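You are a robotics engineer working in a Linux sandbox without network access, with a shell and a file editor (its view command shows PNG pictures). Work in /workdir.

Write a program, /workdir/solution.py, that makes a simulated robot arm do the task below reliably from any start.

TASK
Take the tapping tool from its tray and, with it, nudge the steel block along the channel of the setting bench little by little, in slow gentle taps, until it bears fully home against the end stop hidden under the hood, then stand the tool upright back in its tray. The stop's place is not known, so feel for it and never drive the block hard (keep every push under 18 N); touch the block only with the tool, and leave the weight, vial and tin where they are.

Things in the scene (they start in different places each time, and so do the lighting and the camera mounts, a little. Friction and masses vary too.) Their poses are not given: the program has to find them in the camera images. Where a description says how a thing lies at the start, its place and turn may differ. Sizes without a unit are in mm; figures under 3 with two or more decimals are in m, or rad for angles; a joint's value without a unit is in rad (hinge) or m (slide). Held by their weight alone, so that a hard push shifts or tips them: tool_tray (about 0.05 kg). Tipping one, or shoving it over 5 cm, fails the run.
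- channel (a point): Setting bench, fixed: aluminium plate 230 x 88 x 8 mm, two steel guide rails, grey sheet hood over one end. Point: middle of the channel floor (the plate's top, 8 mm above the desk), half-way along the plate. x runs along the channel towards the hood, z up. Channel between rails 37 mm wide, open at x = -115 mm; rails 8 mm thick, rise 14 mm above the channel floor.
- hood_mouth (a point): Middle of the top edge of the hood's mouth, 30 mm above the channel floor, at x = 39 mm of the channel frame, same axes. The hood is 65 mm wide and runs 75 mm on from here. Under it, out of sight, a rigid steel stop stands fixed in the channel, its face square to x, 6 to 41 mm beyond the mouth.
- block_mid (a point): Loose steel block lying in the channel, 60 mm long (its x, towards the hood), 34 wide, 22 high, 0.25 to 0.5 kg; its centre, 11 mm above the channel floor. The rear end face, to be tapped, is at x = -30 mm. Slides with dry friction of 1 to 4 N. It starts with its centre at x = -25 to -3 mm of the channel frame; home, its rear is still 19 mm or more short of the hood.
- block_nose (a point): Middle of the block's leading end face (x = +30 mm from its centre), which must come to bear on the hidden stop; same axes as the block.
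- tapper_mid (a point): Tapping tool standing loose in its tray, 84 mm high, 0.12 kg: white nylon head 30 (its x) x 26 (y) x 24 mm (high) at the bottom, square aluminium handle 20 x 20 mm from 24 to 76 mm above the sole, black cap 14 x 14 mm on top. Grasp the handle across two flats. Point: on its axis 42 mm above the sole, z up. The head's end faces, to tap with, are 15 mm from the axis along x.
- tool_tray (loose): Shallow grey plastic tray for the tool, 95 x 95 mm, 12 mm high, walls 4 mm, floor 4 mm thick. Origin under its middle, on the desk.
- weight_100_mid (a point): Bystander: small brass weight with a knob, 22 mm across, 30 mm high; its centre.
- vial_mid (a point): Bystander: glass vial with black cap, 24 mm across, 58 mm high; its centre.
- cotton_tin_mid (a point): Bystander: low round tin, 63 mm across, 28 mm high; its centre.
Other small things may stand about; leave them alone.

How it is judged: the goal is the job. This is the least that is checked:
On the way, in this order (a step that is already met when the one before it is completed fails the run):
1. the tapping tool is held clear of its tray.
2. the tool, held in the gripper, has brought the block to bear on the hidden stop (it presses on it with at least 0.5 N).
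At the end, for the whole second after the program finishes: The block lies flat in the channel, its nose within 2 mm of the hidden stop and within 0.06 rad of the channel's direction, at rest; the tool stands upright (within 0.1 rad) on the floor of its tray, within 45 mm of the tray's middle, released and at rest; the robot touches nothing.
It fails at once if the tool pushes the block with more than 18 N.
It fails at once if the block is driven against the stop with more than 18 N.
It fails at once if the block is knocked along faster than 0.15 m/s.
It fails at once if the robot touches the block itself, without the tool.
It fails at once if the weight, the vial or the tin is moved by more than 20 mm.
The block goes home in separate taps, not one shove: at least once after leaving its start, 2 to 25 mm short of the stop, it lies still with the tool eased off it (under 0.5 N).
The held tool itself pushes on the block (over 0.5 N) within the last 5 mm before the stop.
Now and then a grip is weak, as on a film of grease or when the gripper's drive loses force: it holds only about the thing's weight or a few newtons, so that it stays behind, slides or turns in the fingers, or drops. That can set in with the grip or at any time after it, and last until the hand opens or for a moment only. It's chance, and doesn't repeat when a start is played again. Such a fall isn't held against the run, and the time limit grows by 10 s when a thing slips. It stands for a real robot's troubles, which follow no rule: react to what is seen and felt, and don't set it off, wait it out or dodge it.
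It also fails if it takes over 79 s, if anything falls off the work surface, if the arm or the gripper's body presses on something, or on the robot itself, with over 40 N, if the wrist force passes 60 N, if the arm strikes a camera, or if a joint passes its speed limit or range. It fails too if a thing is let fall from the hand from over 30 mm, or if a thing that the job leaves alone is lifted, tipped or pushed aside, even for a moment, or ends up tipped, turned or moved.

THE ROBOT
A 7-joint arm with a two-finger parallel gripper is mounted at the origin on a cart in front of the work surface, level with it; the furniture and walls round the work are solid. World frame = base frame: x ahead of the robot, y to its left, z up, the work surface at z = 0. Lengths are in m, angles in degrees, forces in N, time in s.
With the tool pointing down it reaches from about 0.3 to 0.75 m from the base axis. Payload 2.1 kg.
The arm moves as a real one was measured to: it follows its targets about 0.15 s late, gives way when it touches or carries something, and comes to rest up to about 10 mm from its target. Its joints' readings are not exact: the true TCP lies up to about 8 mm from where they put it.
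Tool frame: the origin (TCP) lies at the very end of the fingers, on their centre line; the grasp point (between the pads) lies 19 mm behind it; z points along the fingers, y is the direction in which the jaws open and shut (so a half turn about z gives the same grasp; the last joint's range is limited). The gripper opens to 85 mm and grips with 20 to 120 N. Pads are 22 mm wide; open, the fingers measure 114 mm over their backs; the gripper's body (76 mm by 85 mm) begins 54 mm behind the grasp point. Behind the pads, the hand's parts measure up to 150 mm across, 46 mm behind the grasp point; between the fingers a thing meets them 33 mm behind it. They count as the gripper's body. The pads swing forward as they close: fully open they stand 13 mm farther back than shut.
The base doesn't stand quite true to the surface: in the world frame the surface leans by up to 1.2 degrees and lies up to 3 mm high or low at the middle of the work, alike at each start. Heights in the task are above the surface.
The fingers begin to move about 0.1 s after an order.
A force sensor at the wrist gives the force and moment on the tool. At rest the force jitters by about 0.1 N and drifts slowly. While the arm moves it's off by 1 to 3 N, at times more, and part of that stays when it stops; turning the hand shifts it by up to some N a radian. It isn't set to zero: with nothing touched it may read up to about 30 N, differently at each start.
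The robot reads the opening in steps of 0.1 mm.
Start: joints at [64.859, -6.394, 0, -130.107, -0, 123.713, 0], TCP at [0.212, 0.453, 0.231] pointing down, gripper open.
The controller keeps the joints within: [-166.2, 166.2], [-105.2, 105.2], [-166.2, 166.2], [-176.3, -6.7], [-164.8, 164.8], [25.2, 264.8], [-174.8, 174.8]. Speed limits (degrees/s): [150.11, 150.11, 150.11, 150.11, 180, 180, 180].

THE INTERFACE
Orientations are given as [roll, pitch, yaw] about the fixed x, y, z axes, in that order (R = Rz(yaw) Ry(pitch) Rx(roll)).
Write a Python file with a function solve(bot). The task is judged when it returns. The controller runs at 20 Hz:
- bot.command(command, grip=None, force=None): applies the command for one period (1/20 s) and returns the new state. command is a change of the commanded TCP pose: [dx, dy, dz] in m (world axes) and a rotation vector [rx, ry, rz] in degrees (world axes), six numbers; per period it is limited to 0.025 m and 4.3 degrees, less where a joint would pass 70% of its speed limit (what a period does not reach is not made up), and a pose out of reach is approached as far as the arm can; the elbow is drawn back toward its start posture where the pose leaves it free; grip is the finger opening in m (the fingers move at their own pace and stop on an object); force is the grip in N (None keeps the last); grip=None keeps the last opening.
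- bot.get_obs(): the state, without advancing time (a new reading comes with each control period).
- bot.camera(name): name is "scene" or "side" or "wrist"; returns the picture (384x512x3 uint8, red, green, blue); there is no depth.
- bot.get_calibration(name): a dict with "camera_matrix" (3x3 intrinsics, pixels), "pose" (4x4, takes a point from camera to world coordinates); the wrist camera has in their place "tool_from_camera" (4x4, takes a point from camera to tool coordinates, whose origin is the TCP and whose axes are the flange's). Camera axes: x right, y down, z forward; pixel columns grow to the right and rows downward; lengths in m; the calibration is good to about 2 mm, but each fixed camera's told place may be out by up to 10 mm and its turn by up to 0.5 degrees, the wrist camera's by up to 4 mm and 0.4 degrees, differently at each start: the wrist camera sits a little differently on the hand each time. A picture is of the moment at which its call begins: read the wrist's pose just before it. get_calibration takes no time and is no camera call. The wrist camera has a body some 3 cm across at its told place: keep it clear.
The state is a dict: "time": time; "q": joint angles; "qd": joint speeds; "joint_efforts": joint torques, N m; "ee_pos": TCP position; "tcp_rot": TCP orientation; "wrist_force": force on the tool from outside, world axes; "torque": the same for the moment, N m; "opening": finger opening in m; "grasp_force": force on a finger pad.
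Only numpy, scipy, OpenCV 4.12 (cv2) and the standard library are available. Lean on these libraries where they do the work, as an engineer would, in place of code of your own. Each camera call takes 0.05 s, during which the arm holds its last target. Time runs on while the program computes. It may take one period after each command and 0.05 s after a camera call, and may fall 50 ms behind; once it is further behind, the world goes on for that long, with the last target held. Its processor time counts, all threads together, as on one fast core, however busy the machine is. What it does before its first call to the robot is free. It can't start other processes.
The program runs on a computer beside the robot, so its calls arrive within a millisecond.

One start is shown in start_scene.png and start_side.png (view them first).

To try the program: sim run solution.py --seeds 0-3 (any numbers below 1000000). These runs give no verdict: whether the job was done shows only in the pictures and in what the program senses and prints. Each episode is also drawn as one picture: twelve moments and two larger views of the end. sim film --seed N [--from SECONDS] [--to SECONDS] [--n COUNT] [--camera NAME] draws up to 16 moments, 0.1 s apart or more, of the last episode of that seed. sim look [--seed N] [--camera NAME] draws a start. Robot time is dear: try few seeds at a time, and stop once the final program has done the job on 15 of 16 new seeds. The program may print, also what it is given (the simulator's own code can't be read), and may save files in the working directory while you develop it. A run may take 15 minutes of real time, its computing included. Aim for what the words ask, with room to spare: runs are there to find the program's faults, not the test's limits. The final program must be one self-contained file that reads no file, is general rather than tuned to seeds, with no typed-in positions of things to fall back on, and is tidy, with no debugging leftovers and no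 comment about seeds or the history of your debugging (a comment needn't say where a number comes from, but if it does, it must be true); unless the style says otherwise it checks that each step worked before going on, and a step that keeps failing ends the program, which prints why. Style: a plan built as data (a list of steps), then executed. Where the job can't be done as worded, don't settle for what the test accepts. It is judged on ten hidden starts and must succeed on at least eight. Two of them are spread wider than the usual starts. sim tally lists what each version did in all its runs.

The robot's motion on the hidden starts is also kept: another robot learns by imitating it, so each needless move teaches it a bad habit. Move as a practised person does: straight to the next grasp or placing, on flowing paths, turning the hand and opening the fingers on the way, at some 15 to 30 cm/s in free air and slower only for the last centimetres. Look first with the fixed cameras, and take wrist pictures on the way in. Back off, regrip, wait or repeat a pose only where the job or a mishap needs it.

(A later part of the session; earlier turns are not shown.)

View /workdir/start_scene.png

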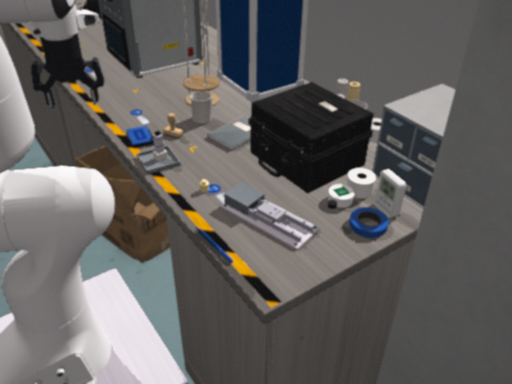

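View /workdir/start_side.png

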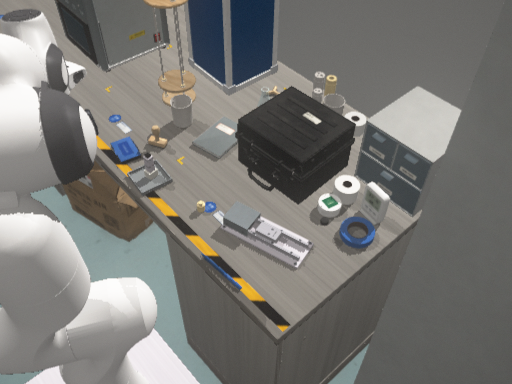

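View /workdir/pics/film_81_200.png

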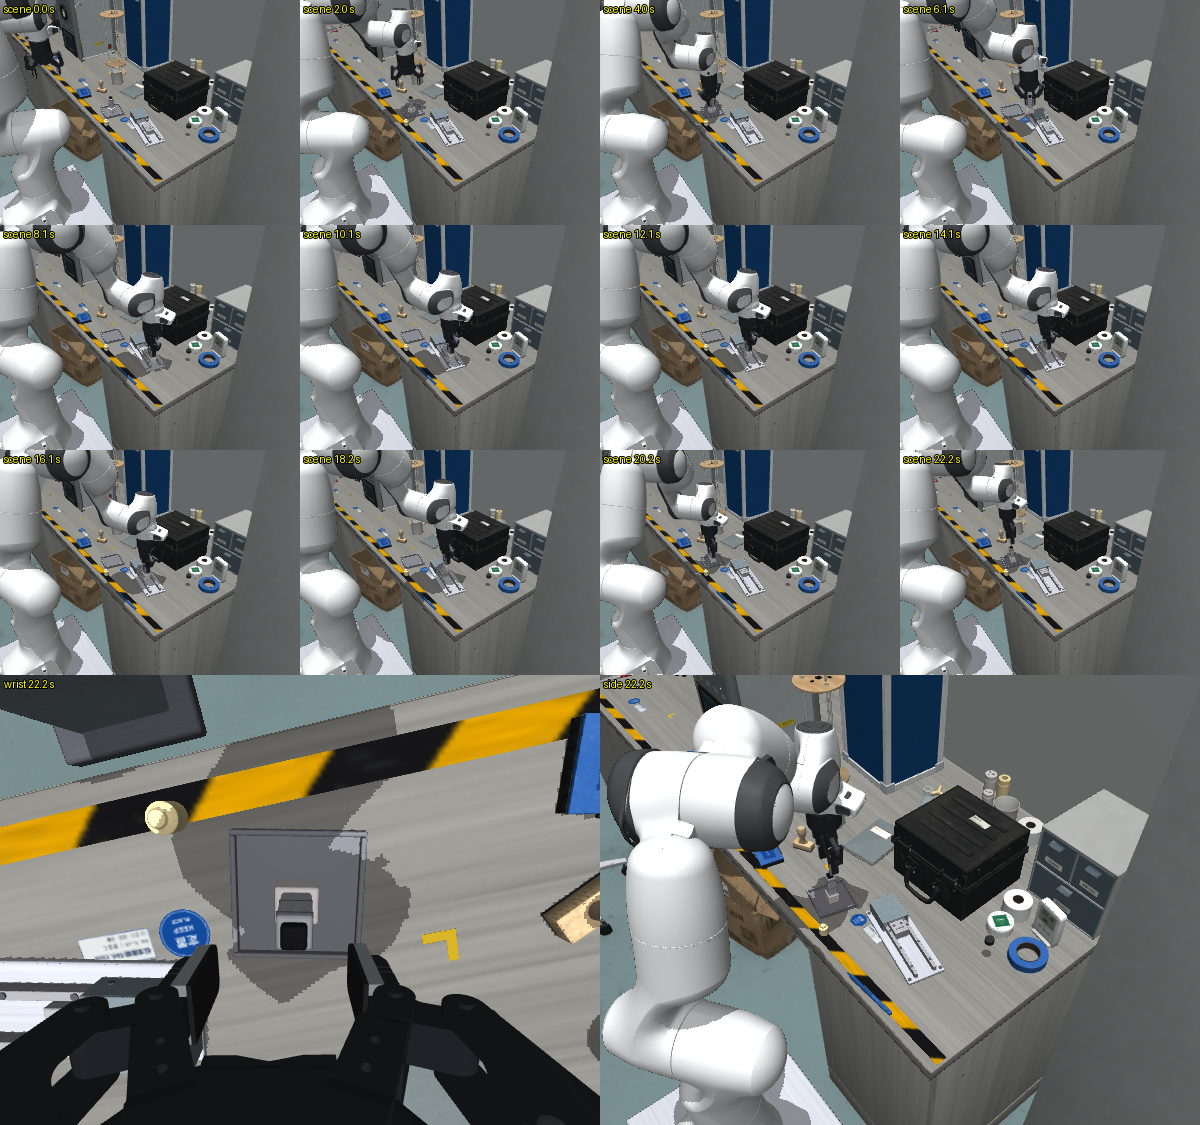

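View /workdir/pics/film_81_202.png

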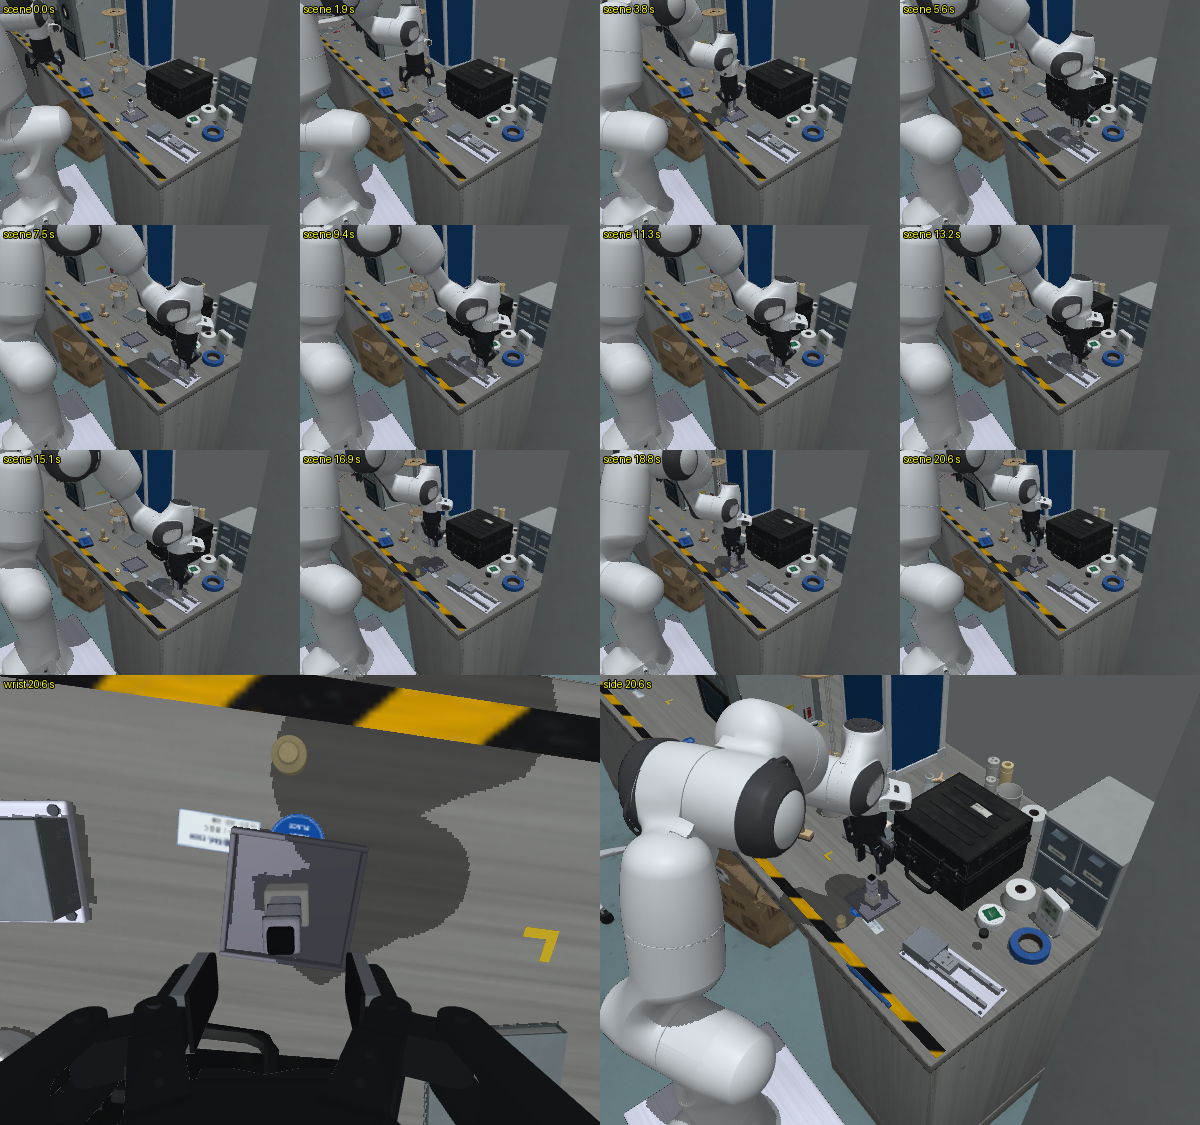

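```bash
cd /workdir; sim run solution.py --seeds 204-209
```

```text
seed 204: ran (17.03 s, 0.23 s of it while the program computed)
  peaks (forces smoothed over 0.04 s; joint_speed as a share of its limit): {'wrist_N': 9.33, 'joint_speed': 0.44}
  printed:
    Done in 15.7 s: the block is home, its nose 6 mm under the hood, and the tool stands in its tray.
seed 205: ran (20.97 s, 0.22 s of it while the program computed)
  peaks (forces smoothed over 0.04 s; joint_speed as a share of its limit): {'wrist_N': 8.46, 'joint_speed': 0.39}
  printed:
    Done in 19.7 s: the block is home, its nose 21 mm under the hood, and the tool stands in its tray.
seed 206: ran (23.06 s, 0.26 s of it while the program computed)
  peaks (forces smoothed over 0.04 s; joint_speed as a share of its limit): {'wrist_N': 9.17, 'joint_speed': 0.34}
  printed:
    Done in 21.8 s: the block is home, its nose 38 mm under the hood, and the tool stands in its tray.
seed 207: ran (21.66 s, 0.21 s of it while the program computed)
  peaks (forces smoothed over 0.04 s; joint_speed as a share of its limit): {'wrist_N': 8.92, 'joint_speed': 0.21}
  printed:
    Done in 20.4 s: the block is home, its nose 35 mm under the hood, and the tool stands in its tray.
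seed 208: ran (23.18 s, 0.18 s of it while the program computed)
  peaks (forces smoothed over 0.04 s; joint_speed as a share of its limit): {'wrist_N': 9.3, 'joint_speed': 0.39}
  printed:
    Done in 21.9 s: the block is home, its nose 39 mm under the hood, and the tool stands in its tray.
seed 209: ran (19.4 s, 0.2 s of it while the program computed)
  peaks (forces smoothed over 0.04 s; joint_speed as a share of its limit): {'wrist_N': 8.81, 'joint_speed': 0.45}
  printed:
    Done in 18.1 s: the block is home, its nose 31 mm under the hood, and the tool stands in its tray.
seed 204 drawn, picture: /workdir/pics/film_87_204.png
seed 205 drawn, picture: /workdir/pics/film_87_205.png
seed 206 drawn, picture: /workdir/pics/film_87_206.png
seed 207 drawn, picture: /workdir/pics/film_87_207.png
seed 208 drawn, picture: /workdir/pics/film_87_208.png
seed 209 drawn, picture: /workdir/pics/film_87_209.png
6 run
```

```bash
cd /workdir; sim run solution.py --seeds 210-215
```

```text
seed 210: ran (18.43 s, 0.23 s of it while the program computed)
  peaks (forces smoothed over 0.04 s; joint_speed as a share of its limit): {'wrist_N': 8.98, 'joint_speed': 0.36}
  printed:
    Done in 17.1 s: the block is home, its nose 11 mm under the hood, and the tool stands in its tray.
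seed 211: ran (23.37 s, 0.22 s of it while the program computed)
  peaks (forces smoothed over 0.04 s; joint_speed as a share of its limit): {'wrist_N': 9.27, 'joint_speed': 0.36}
  printed:
    Done in 22.1 s: the block is home, its nose 30 mm under the hood, and the tool stands in its tray.
seed 212: ran (25.19 s, 0.49 s of it while the program computed)
  peaks (forces smoothed over 0.04 s; joint_speed as a share of its limit): {'wrist_N': 12.79, 'joint_speed': 0.36}
  printed:
    8.6 s, tap the block home: the tool has moved between the pads
    Done in 23.9 s: the block is home, its nose 12 mm under the hood, and the tool stands in its tray.
seed 213: ran (22.26 s, 0.46 s of it while the program computed)
  peaks (forces smoothed over 0.04 s; joint_speed as a share of its limit): {'wrist_N': 11.06, 'joint_speed': 0.41}
  printed:
    Done in 21.0 s: the block is home, its nose 20 mm under the hood, and the tool stands in its tray.
seed 214: ran (20.08 s, 0.23 s of it while the program computed)
  peaks (forces smoothed over 0.04 s; joint_speed as a share of its limit): {'wrist_N': 9.54, 'joint_speed': 0.4}
  printed:
    Done in 18.8 s: the block is home, its nose 23 mm under the hood, and the tool stands in its tray.
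seed 215: ran (21.51 s, 0.21 s of it while the program computed)
  peaks (forces smoothed over 0.04 s; joint_speed as a share of its limit): {'wrist_N': 10.88, 'joint_speed': 0.53}
  printed:
    Done in 20.2 s: the block is home, its nose 25 mm under the hood, and the tool stands in its tray.
seed 210 drawn, picture: /workdir/pics/film_93_210.png
seed 211 drawn, picture: /workdir/pics/film_93_211.png
seed 212 drawn, picture: /workdir/pics/film_93_212.png
seed 213 drawn, picture: /workdir/pics/film_93_213.png
seed 214 drawn, picture: /workdir/pics/film_93_214.png
seed 215 drawn, picture: /workdir/pics/film_93_215.png
6 run
```

View /workdir/pics/film_93_212.png

```bash
cd /workdir; sim film --seed 212 --from 6.5 --to 14 --n 16 --camera wrist; python3 - <<'E'
import cv2,numpy as np,glob
for name,seeds in (('e1',range(200,208)),('e2',range(208,216))):
    o=[]
    for s in seeds:
        f=[p for p in glob.glob('pics/film_*_%d.png'%s) if p.split('_')[1] in('81','87','93')][0]
        im=cv2.imread(f)[675:]; o.append(cv2.putText(cv2.resize(im,(960,360),interpolation=cv2.INTER_AREA),str(s),(400,30),0,1,(0,0,255),2))
    cv2.imwrite('pics/%s.png'%name,np.vstack([np.hstack(o[i:i+2]) for i in range(0,8,2)]))
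E
```

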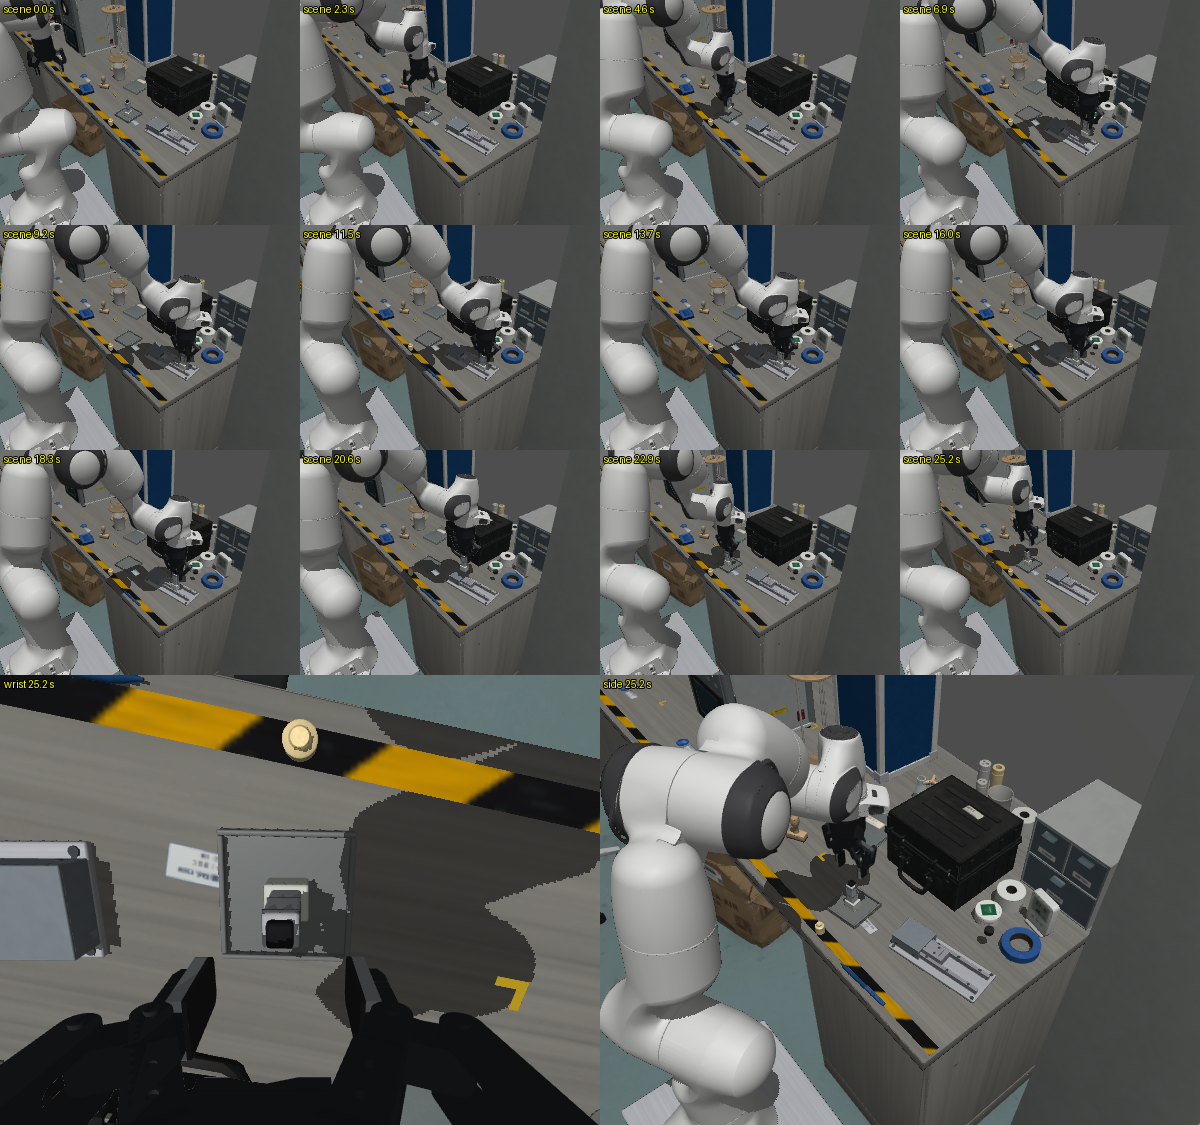

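```text
picture: /workdir/pics/part_2_212.png
```

View /workdir/pics/part_2_212.png

View /workdir/pics/e1.png

View /workdir/pics/e2.png

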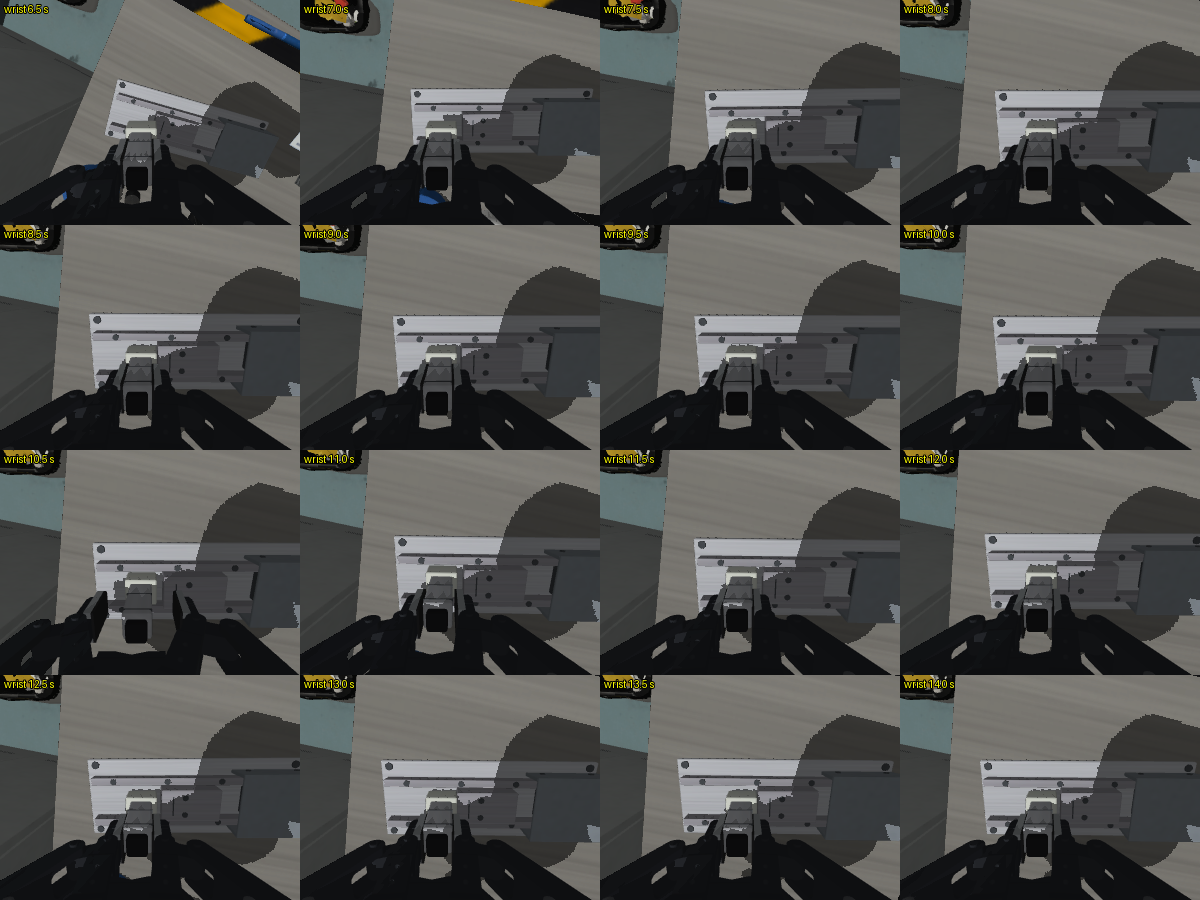

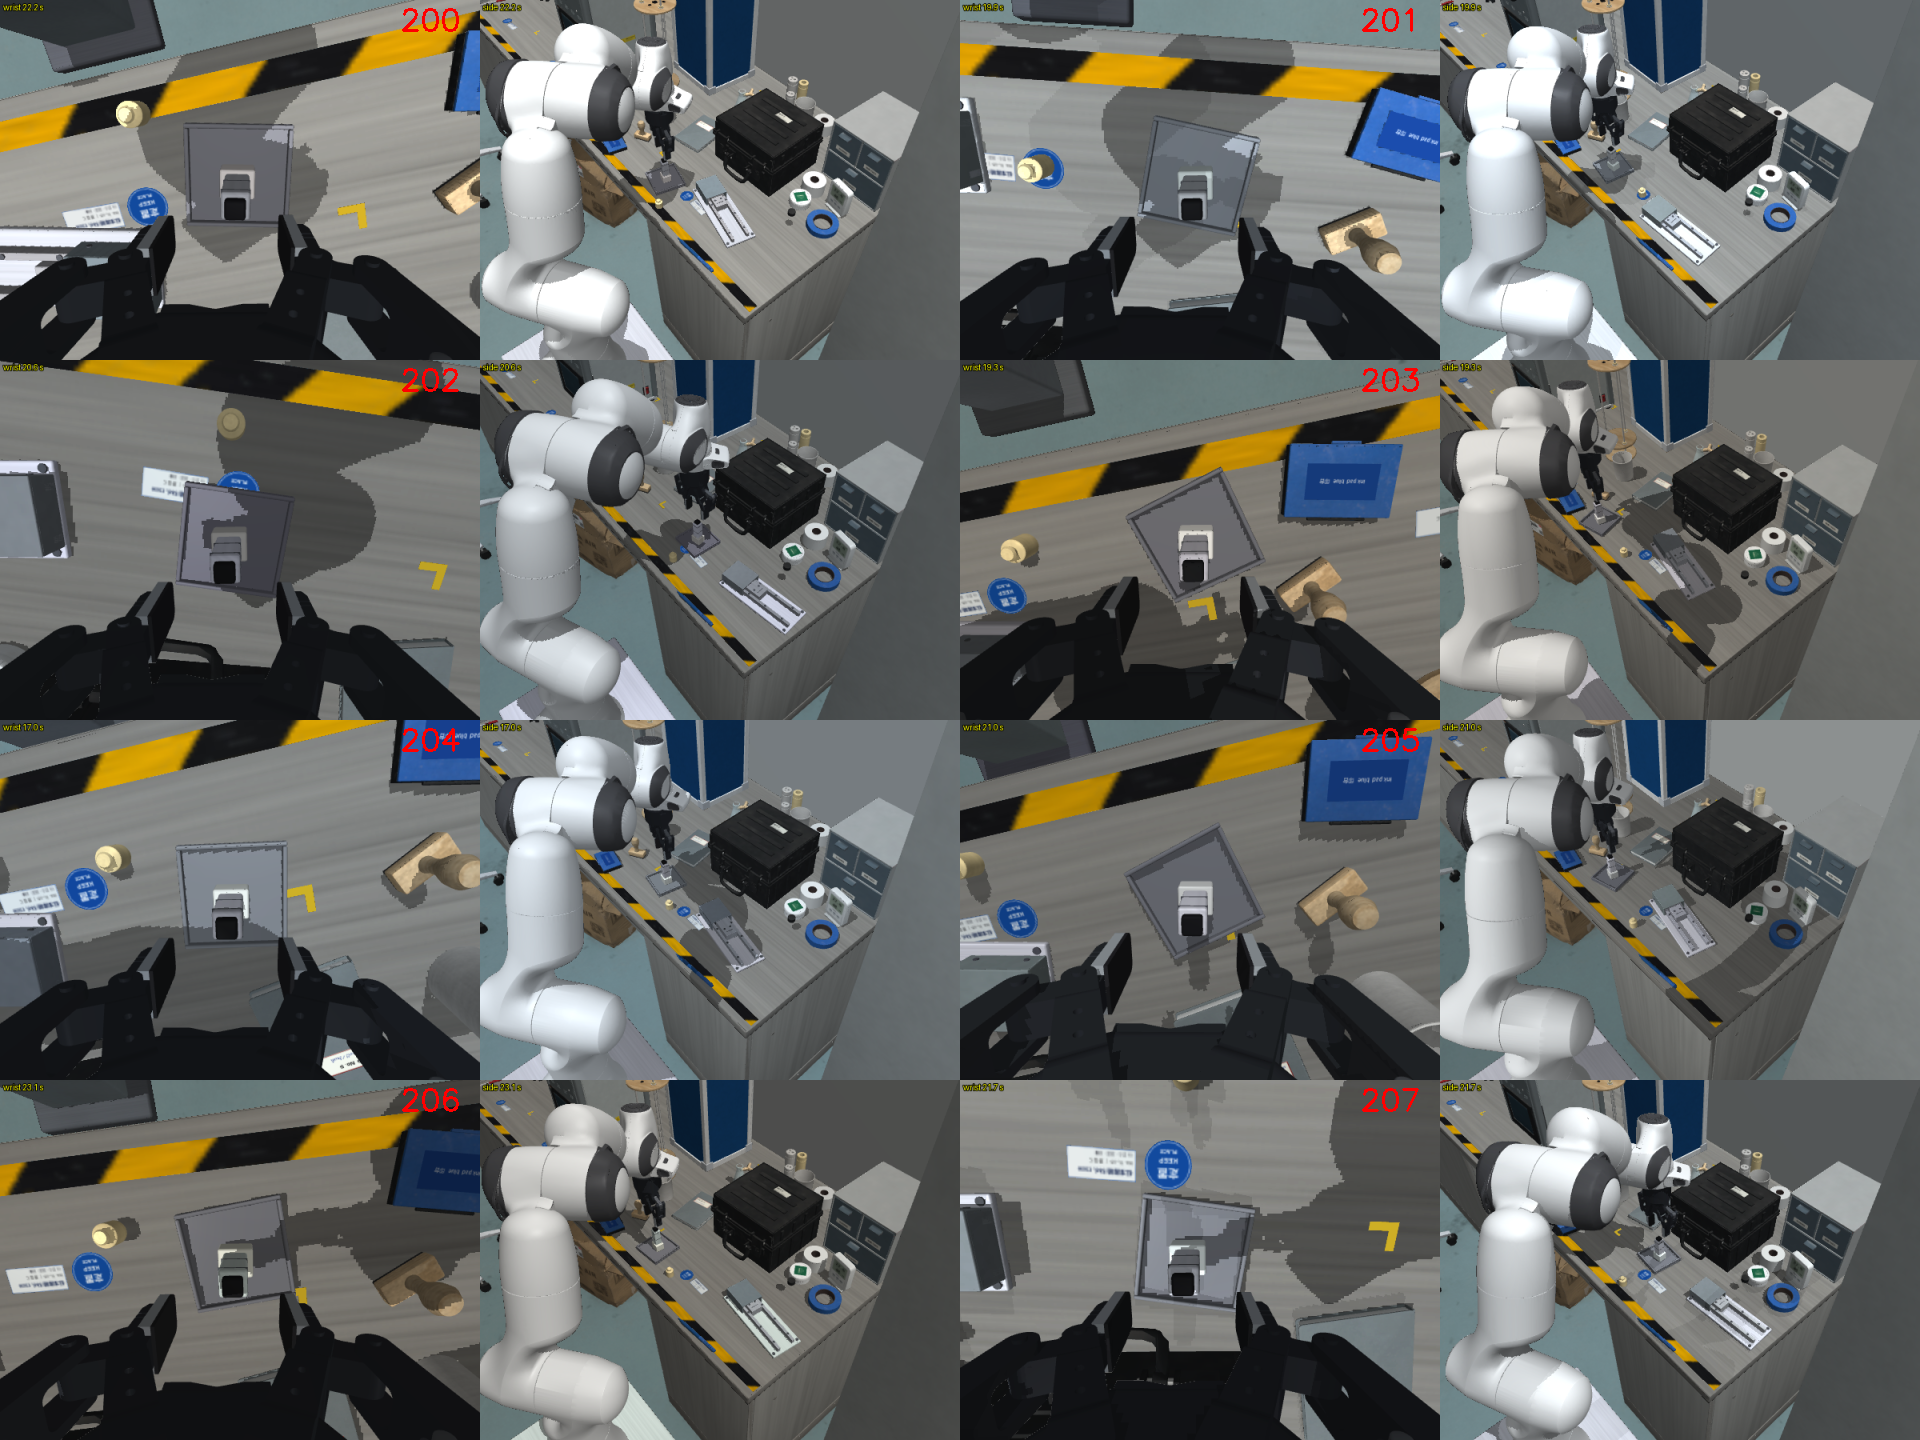

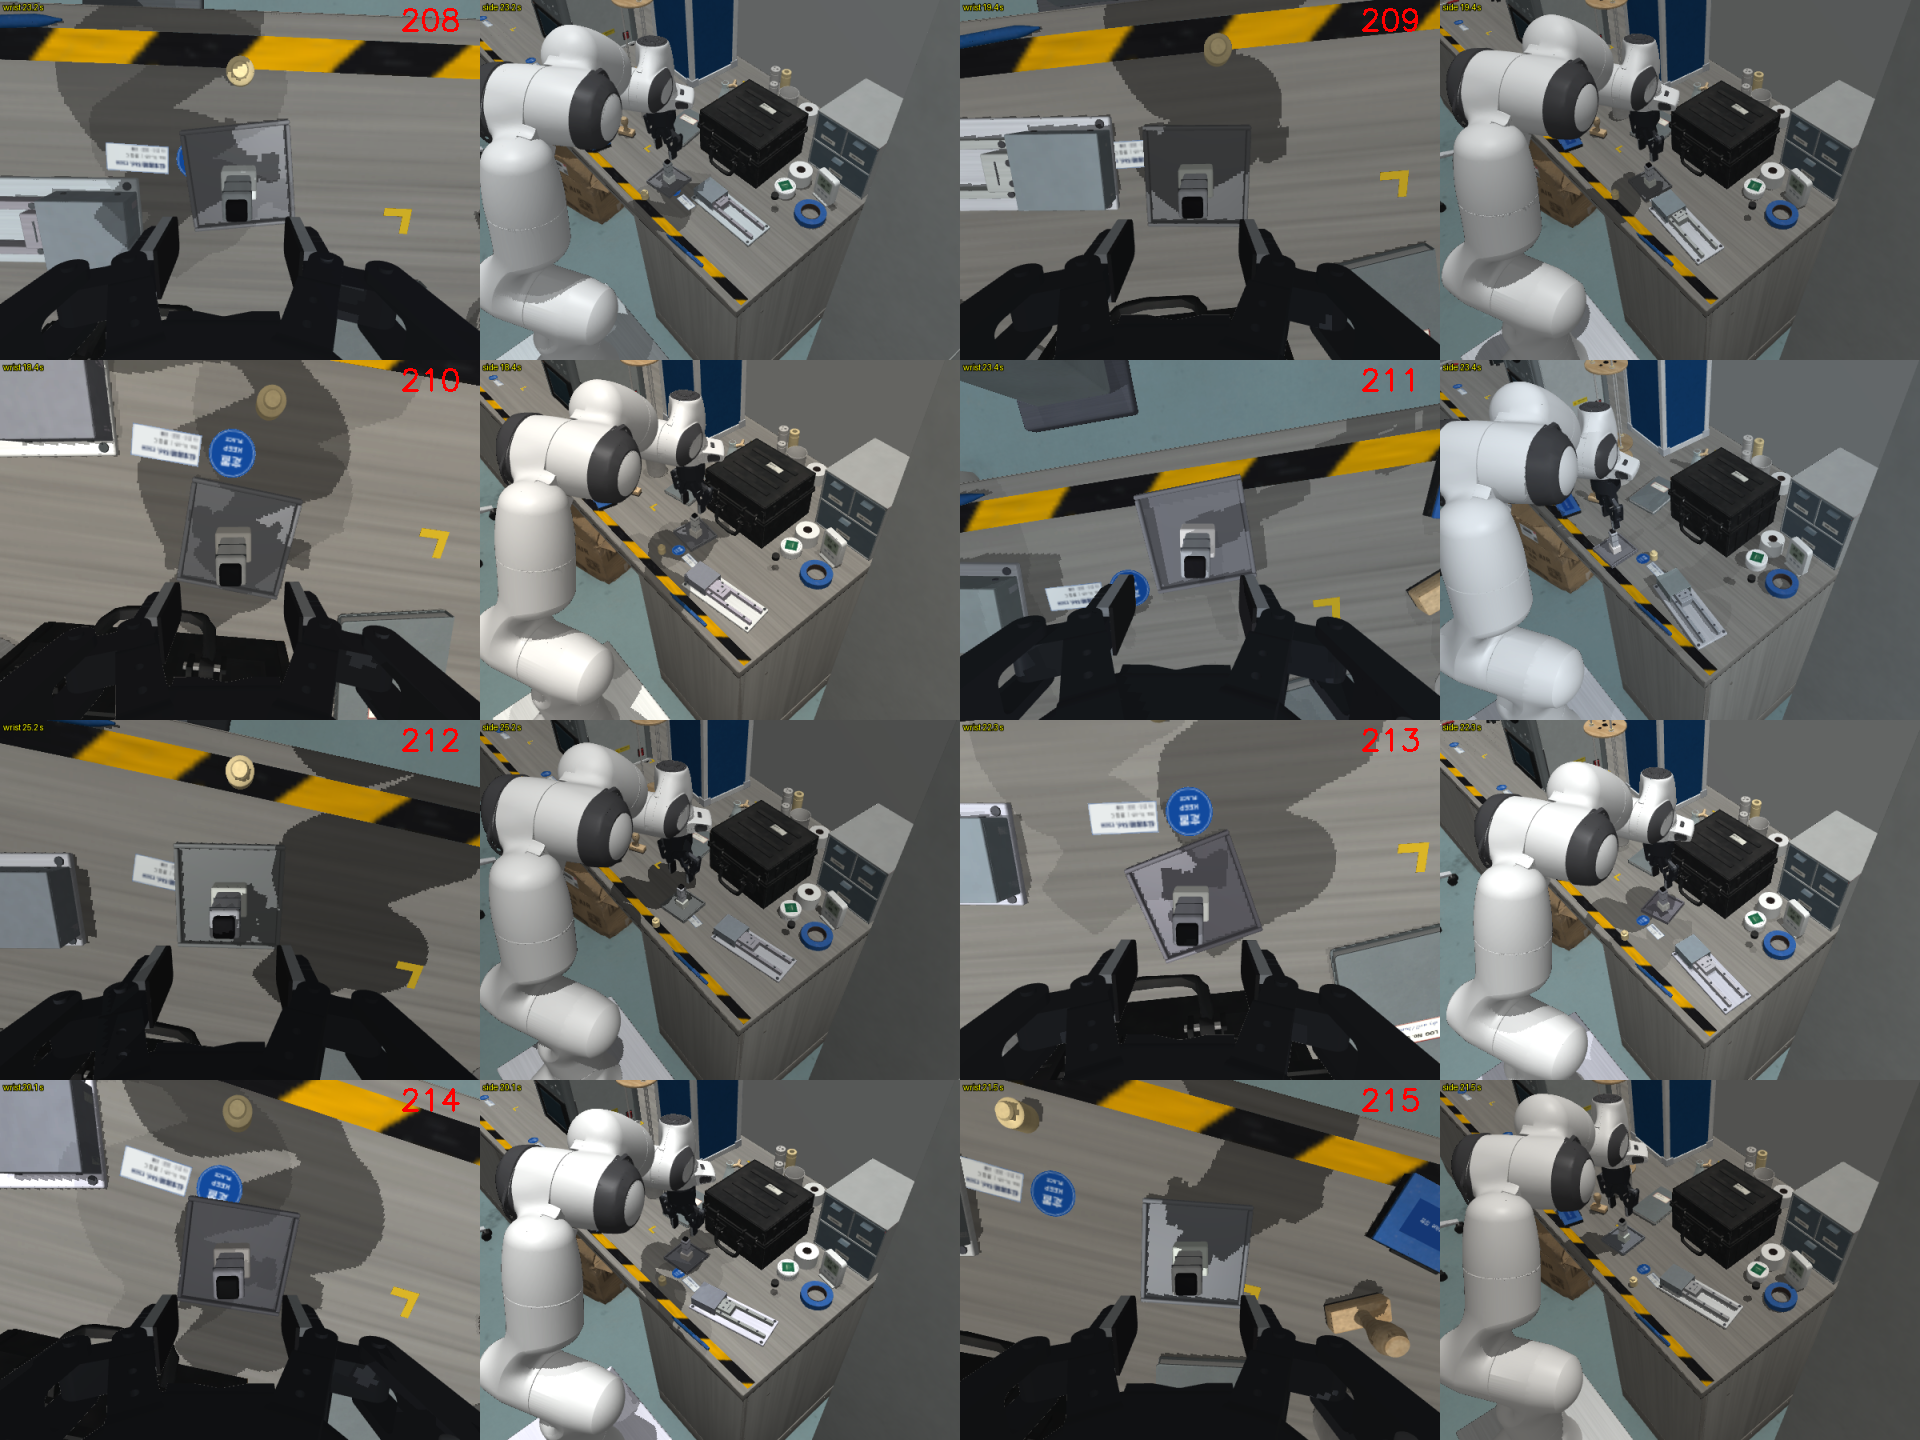

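```bash
cd /workdir; f=$(sim film --seed 212 --from 4.8 --to 8.7 --n 4 --camera wrist | awk '{print $2}'); python3 - $f <<'E'
import cv2,sys
im=cv2.imread(sys.argv[1]); print(im.shape); cv2.imwrite('pics/a.png',cv2.convertScaleAbs(cv2.resize(im,None,fx=1.6,fy=1.6,interpolation=cv2.INTER_CUBIC),alpha=1.5))
E
sim tally | tail -12; grep -n '#' solution.py | cut -c1-150
```

View /workdir/pics/a.png

```text
(900, 1200, 3)
version 2, dev/ex.py: 3 runs, on seeds 0-2; peak wrist force 3 N, highest fall 0 mm, largest shift of a thing to be left alone 0 mm
version 3, dev/try.py: 1 runs, on seeds 0; peak wrist force 9 N, highest fall 0 mm, largest shift of a thing to be left alone 0 mm
version 4, dev/try.py: 4 runs, on seeds 1-4; peak wrist force 9 N, highest fall 0 mm, largest shift of a thing to be left alone 0 mm
version 5, dev/try.py: 6 runs, on seeds 1,5-9; peak wrist force 10 N, highest fall 0 mm, largest shift of a thing to be left alone 0 mm
version 6, dev/try.py: 4 runs, on seeds 10-13; peak wrist force 9 N, highest fall 41 mm, largest shift of a thing to be left alone 0 mm
version 7, dev/try.py: 3 runs, on seeds 10,12-13; peak wrist force 9 N, highest fall 33 mm, largest shift of a thing to be left alone 8 mm
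version 8, dev/try.py: 4 runs, on seeds 12-15; peak wrist force 28 N, highest fall 25 mm, largest shift of a thing to be left alone 0 mm
version 9, dev/try.py: 6 runs, on seeds 1,5-9; peak wrist force 23 N, highest fall 0 mm, largest shift of a thing to be left alone 0 mm
version 10, dev/try.py: 4 runs, on seeds 1,6-8; peak wrist force 10 N, highest fall 0 mm, largest shift of a thing to be left alone 0 mm
version 11, dev/try.py: 4 runs, on seeds 106,111,117,121; peak wrist force 10 N, highest fall 0 mm, largest shift of a thing to be left alone 0 mm
version 12, dev/try.py: 2 runs, on seeds 13,15; peak wrist force 10 N, highest fall 26 mm, largest shift of a thing to be left alone 0 mm
version 13, solution.py as it stands: 16 runs, on seeds 200-215; peak wrist force 13 N, highest fall 0 mm, largest shift of a thing to be left alone 0 mm
22:# ---------------------------------------------------------------- geometry
72:# ------------------------------------------------------------ object models
74:# Extent and edge radius in mm; weight of its edges in a fit; shade: +1 darker, -1 brighter than its surroundings.
76:GROOVE = 2  # the shade of a thin dark line
141:BLOCK_DOTS = (24 * MM, 9 * MM)  # two dots on its top: ahead of the rear face, either side
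143:PAD_DEPTH = 19 * MM  # of the grasp point behind the TCP
146:# ------------------------------------------------------------ model fitting
270:# ------------------------------------------------------------ fixed cameras
272:REACH = (0.27, 0.80, -0.60, 0.72)  # x and y limits of the desk area searched
305:ON_DESK = spread(10, 10, 0.1, 0.1, 0.1, 5)  # how free a fit is when height and lean are known
306:PLATE_MIDDLE = -38 * MM  # of the part that the hood leaves bare
402:# ------------------------------------------------------------- wrist camera
575:# ------------------------------------------------------------------ the arm
591:    TRIM_GAIN, TRIM_LEAK, BIAS_GAIN = 3.5, 1.8, 0.5  # per second
600:        self.loose_axis = np.zeros(3)  # a direction in which contact, not sag, explains the error
686:# ------------------------------------------------------------------ the job
688:GRIP_HEIGHT = 61 * MM  # of the grasp point above the tool's sole
689:# The jaws shut along the tapping direction, so that a pad backs every tap.
692:CARRY_HEIGHT = 75 * MM  # of the sole above the desk
693:TAP_HEIGHT = 6 * MM  # of the sole above the channel floor
695:TAP_BITE = 4.5 * MM  # the arm's lag adds about 3 mm
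697:REARMOST = -56 * MM  # the block's rear face never starts farther back in the channel
698:HOME_RANGE = (-20 * MM, 25 * MM)  # where the block's rear face can be when it is home
699:SEARCH_HEIGHT = 0.15  # of the TCP, when looking for a dropped tool
732:        self.pressed = 0  # periods for which the wrist has felt a hard push
734:        self.lead = 0.0  # by how much the tool's believed turn fits better than a quarter turn from it
735:        self.tool_seen = False  # between the pads, in the last picture
736:        self.held = None  # the tool's pose in the hand, while gripped
737:        self.gripped = None  # the same, as first gripped
738:        self.stood = None  # where the tool stood when last gripped
739:        self.floor = None  # height of the surface that it is being set down on
740:        self.rear = None  # x of the block's rear face in the channel
743:    # -- sensing
813:    # -- what is so
838:    # -- poses
850:    # -- taking the tool
878:        if self.stood is None:  # the fixed cameras err alike for the tray, and partly so for the bench
915:        self.held[1, 3] -= apply(self.held, (0, 0, GRIP_HEIGHT))[1]  # the jaws centre the handle
934:    # -- tapping
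1030:    # -- putting the tool down
1093:    # -- mishaps
1112:            self.tool, self.floor = self.stood, np.inf  # it has stayed behind
1149:                turned = abs(tool[:3, 0] @ self.tool[:3, 0]) < 0.7  # if it still stands, it has hardly spun
1195:# ----------------------------------------------------------------- the plan
1197:# A step is skipped unless its test holds; an action that fails its own checks raises a Mishap.
1237:# After a mishap, these lead back to WORK.
```

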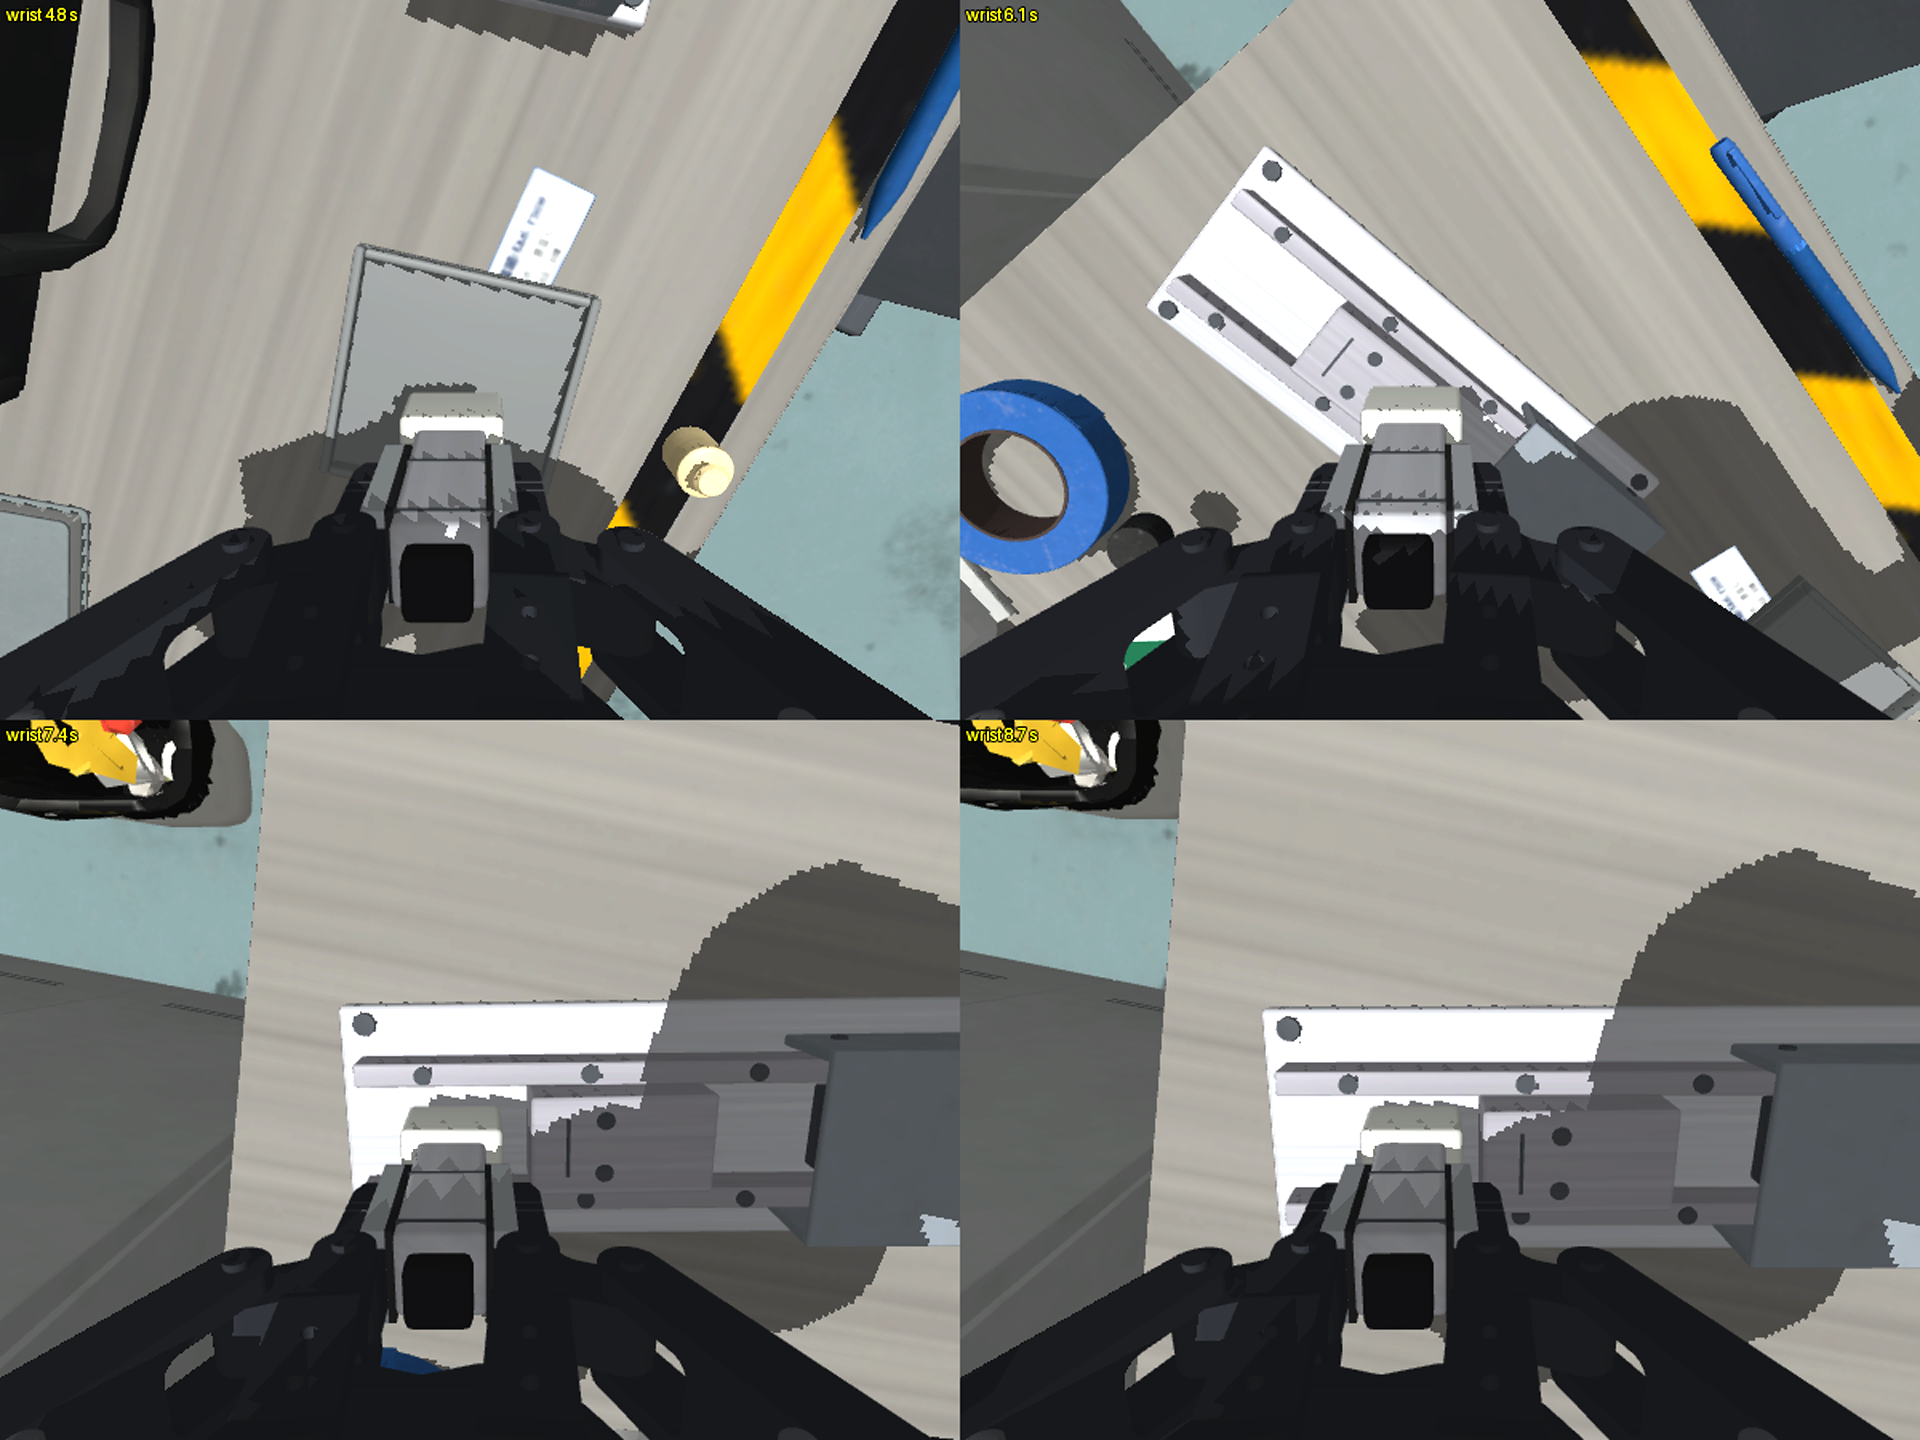

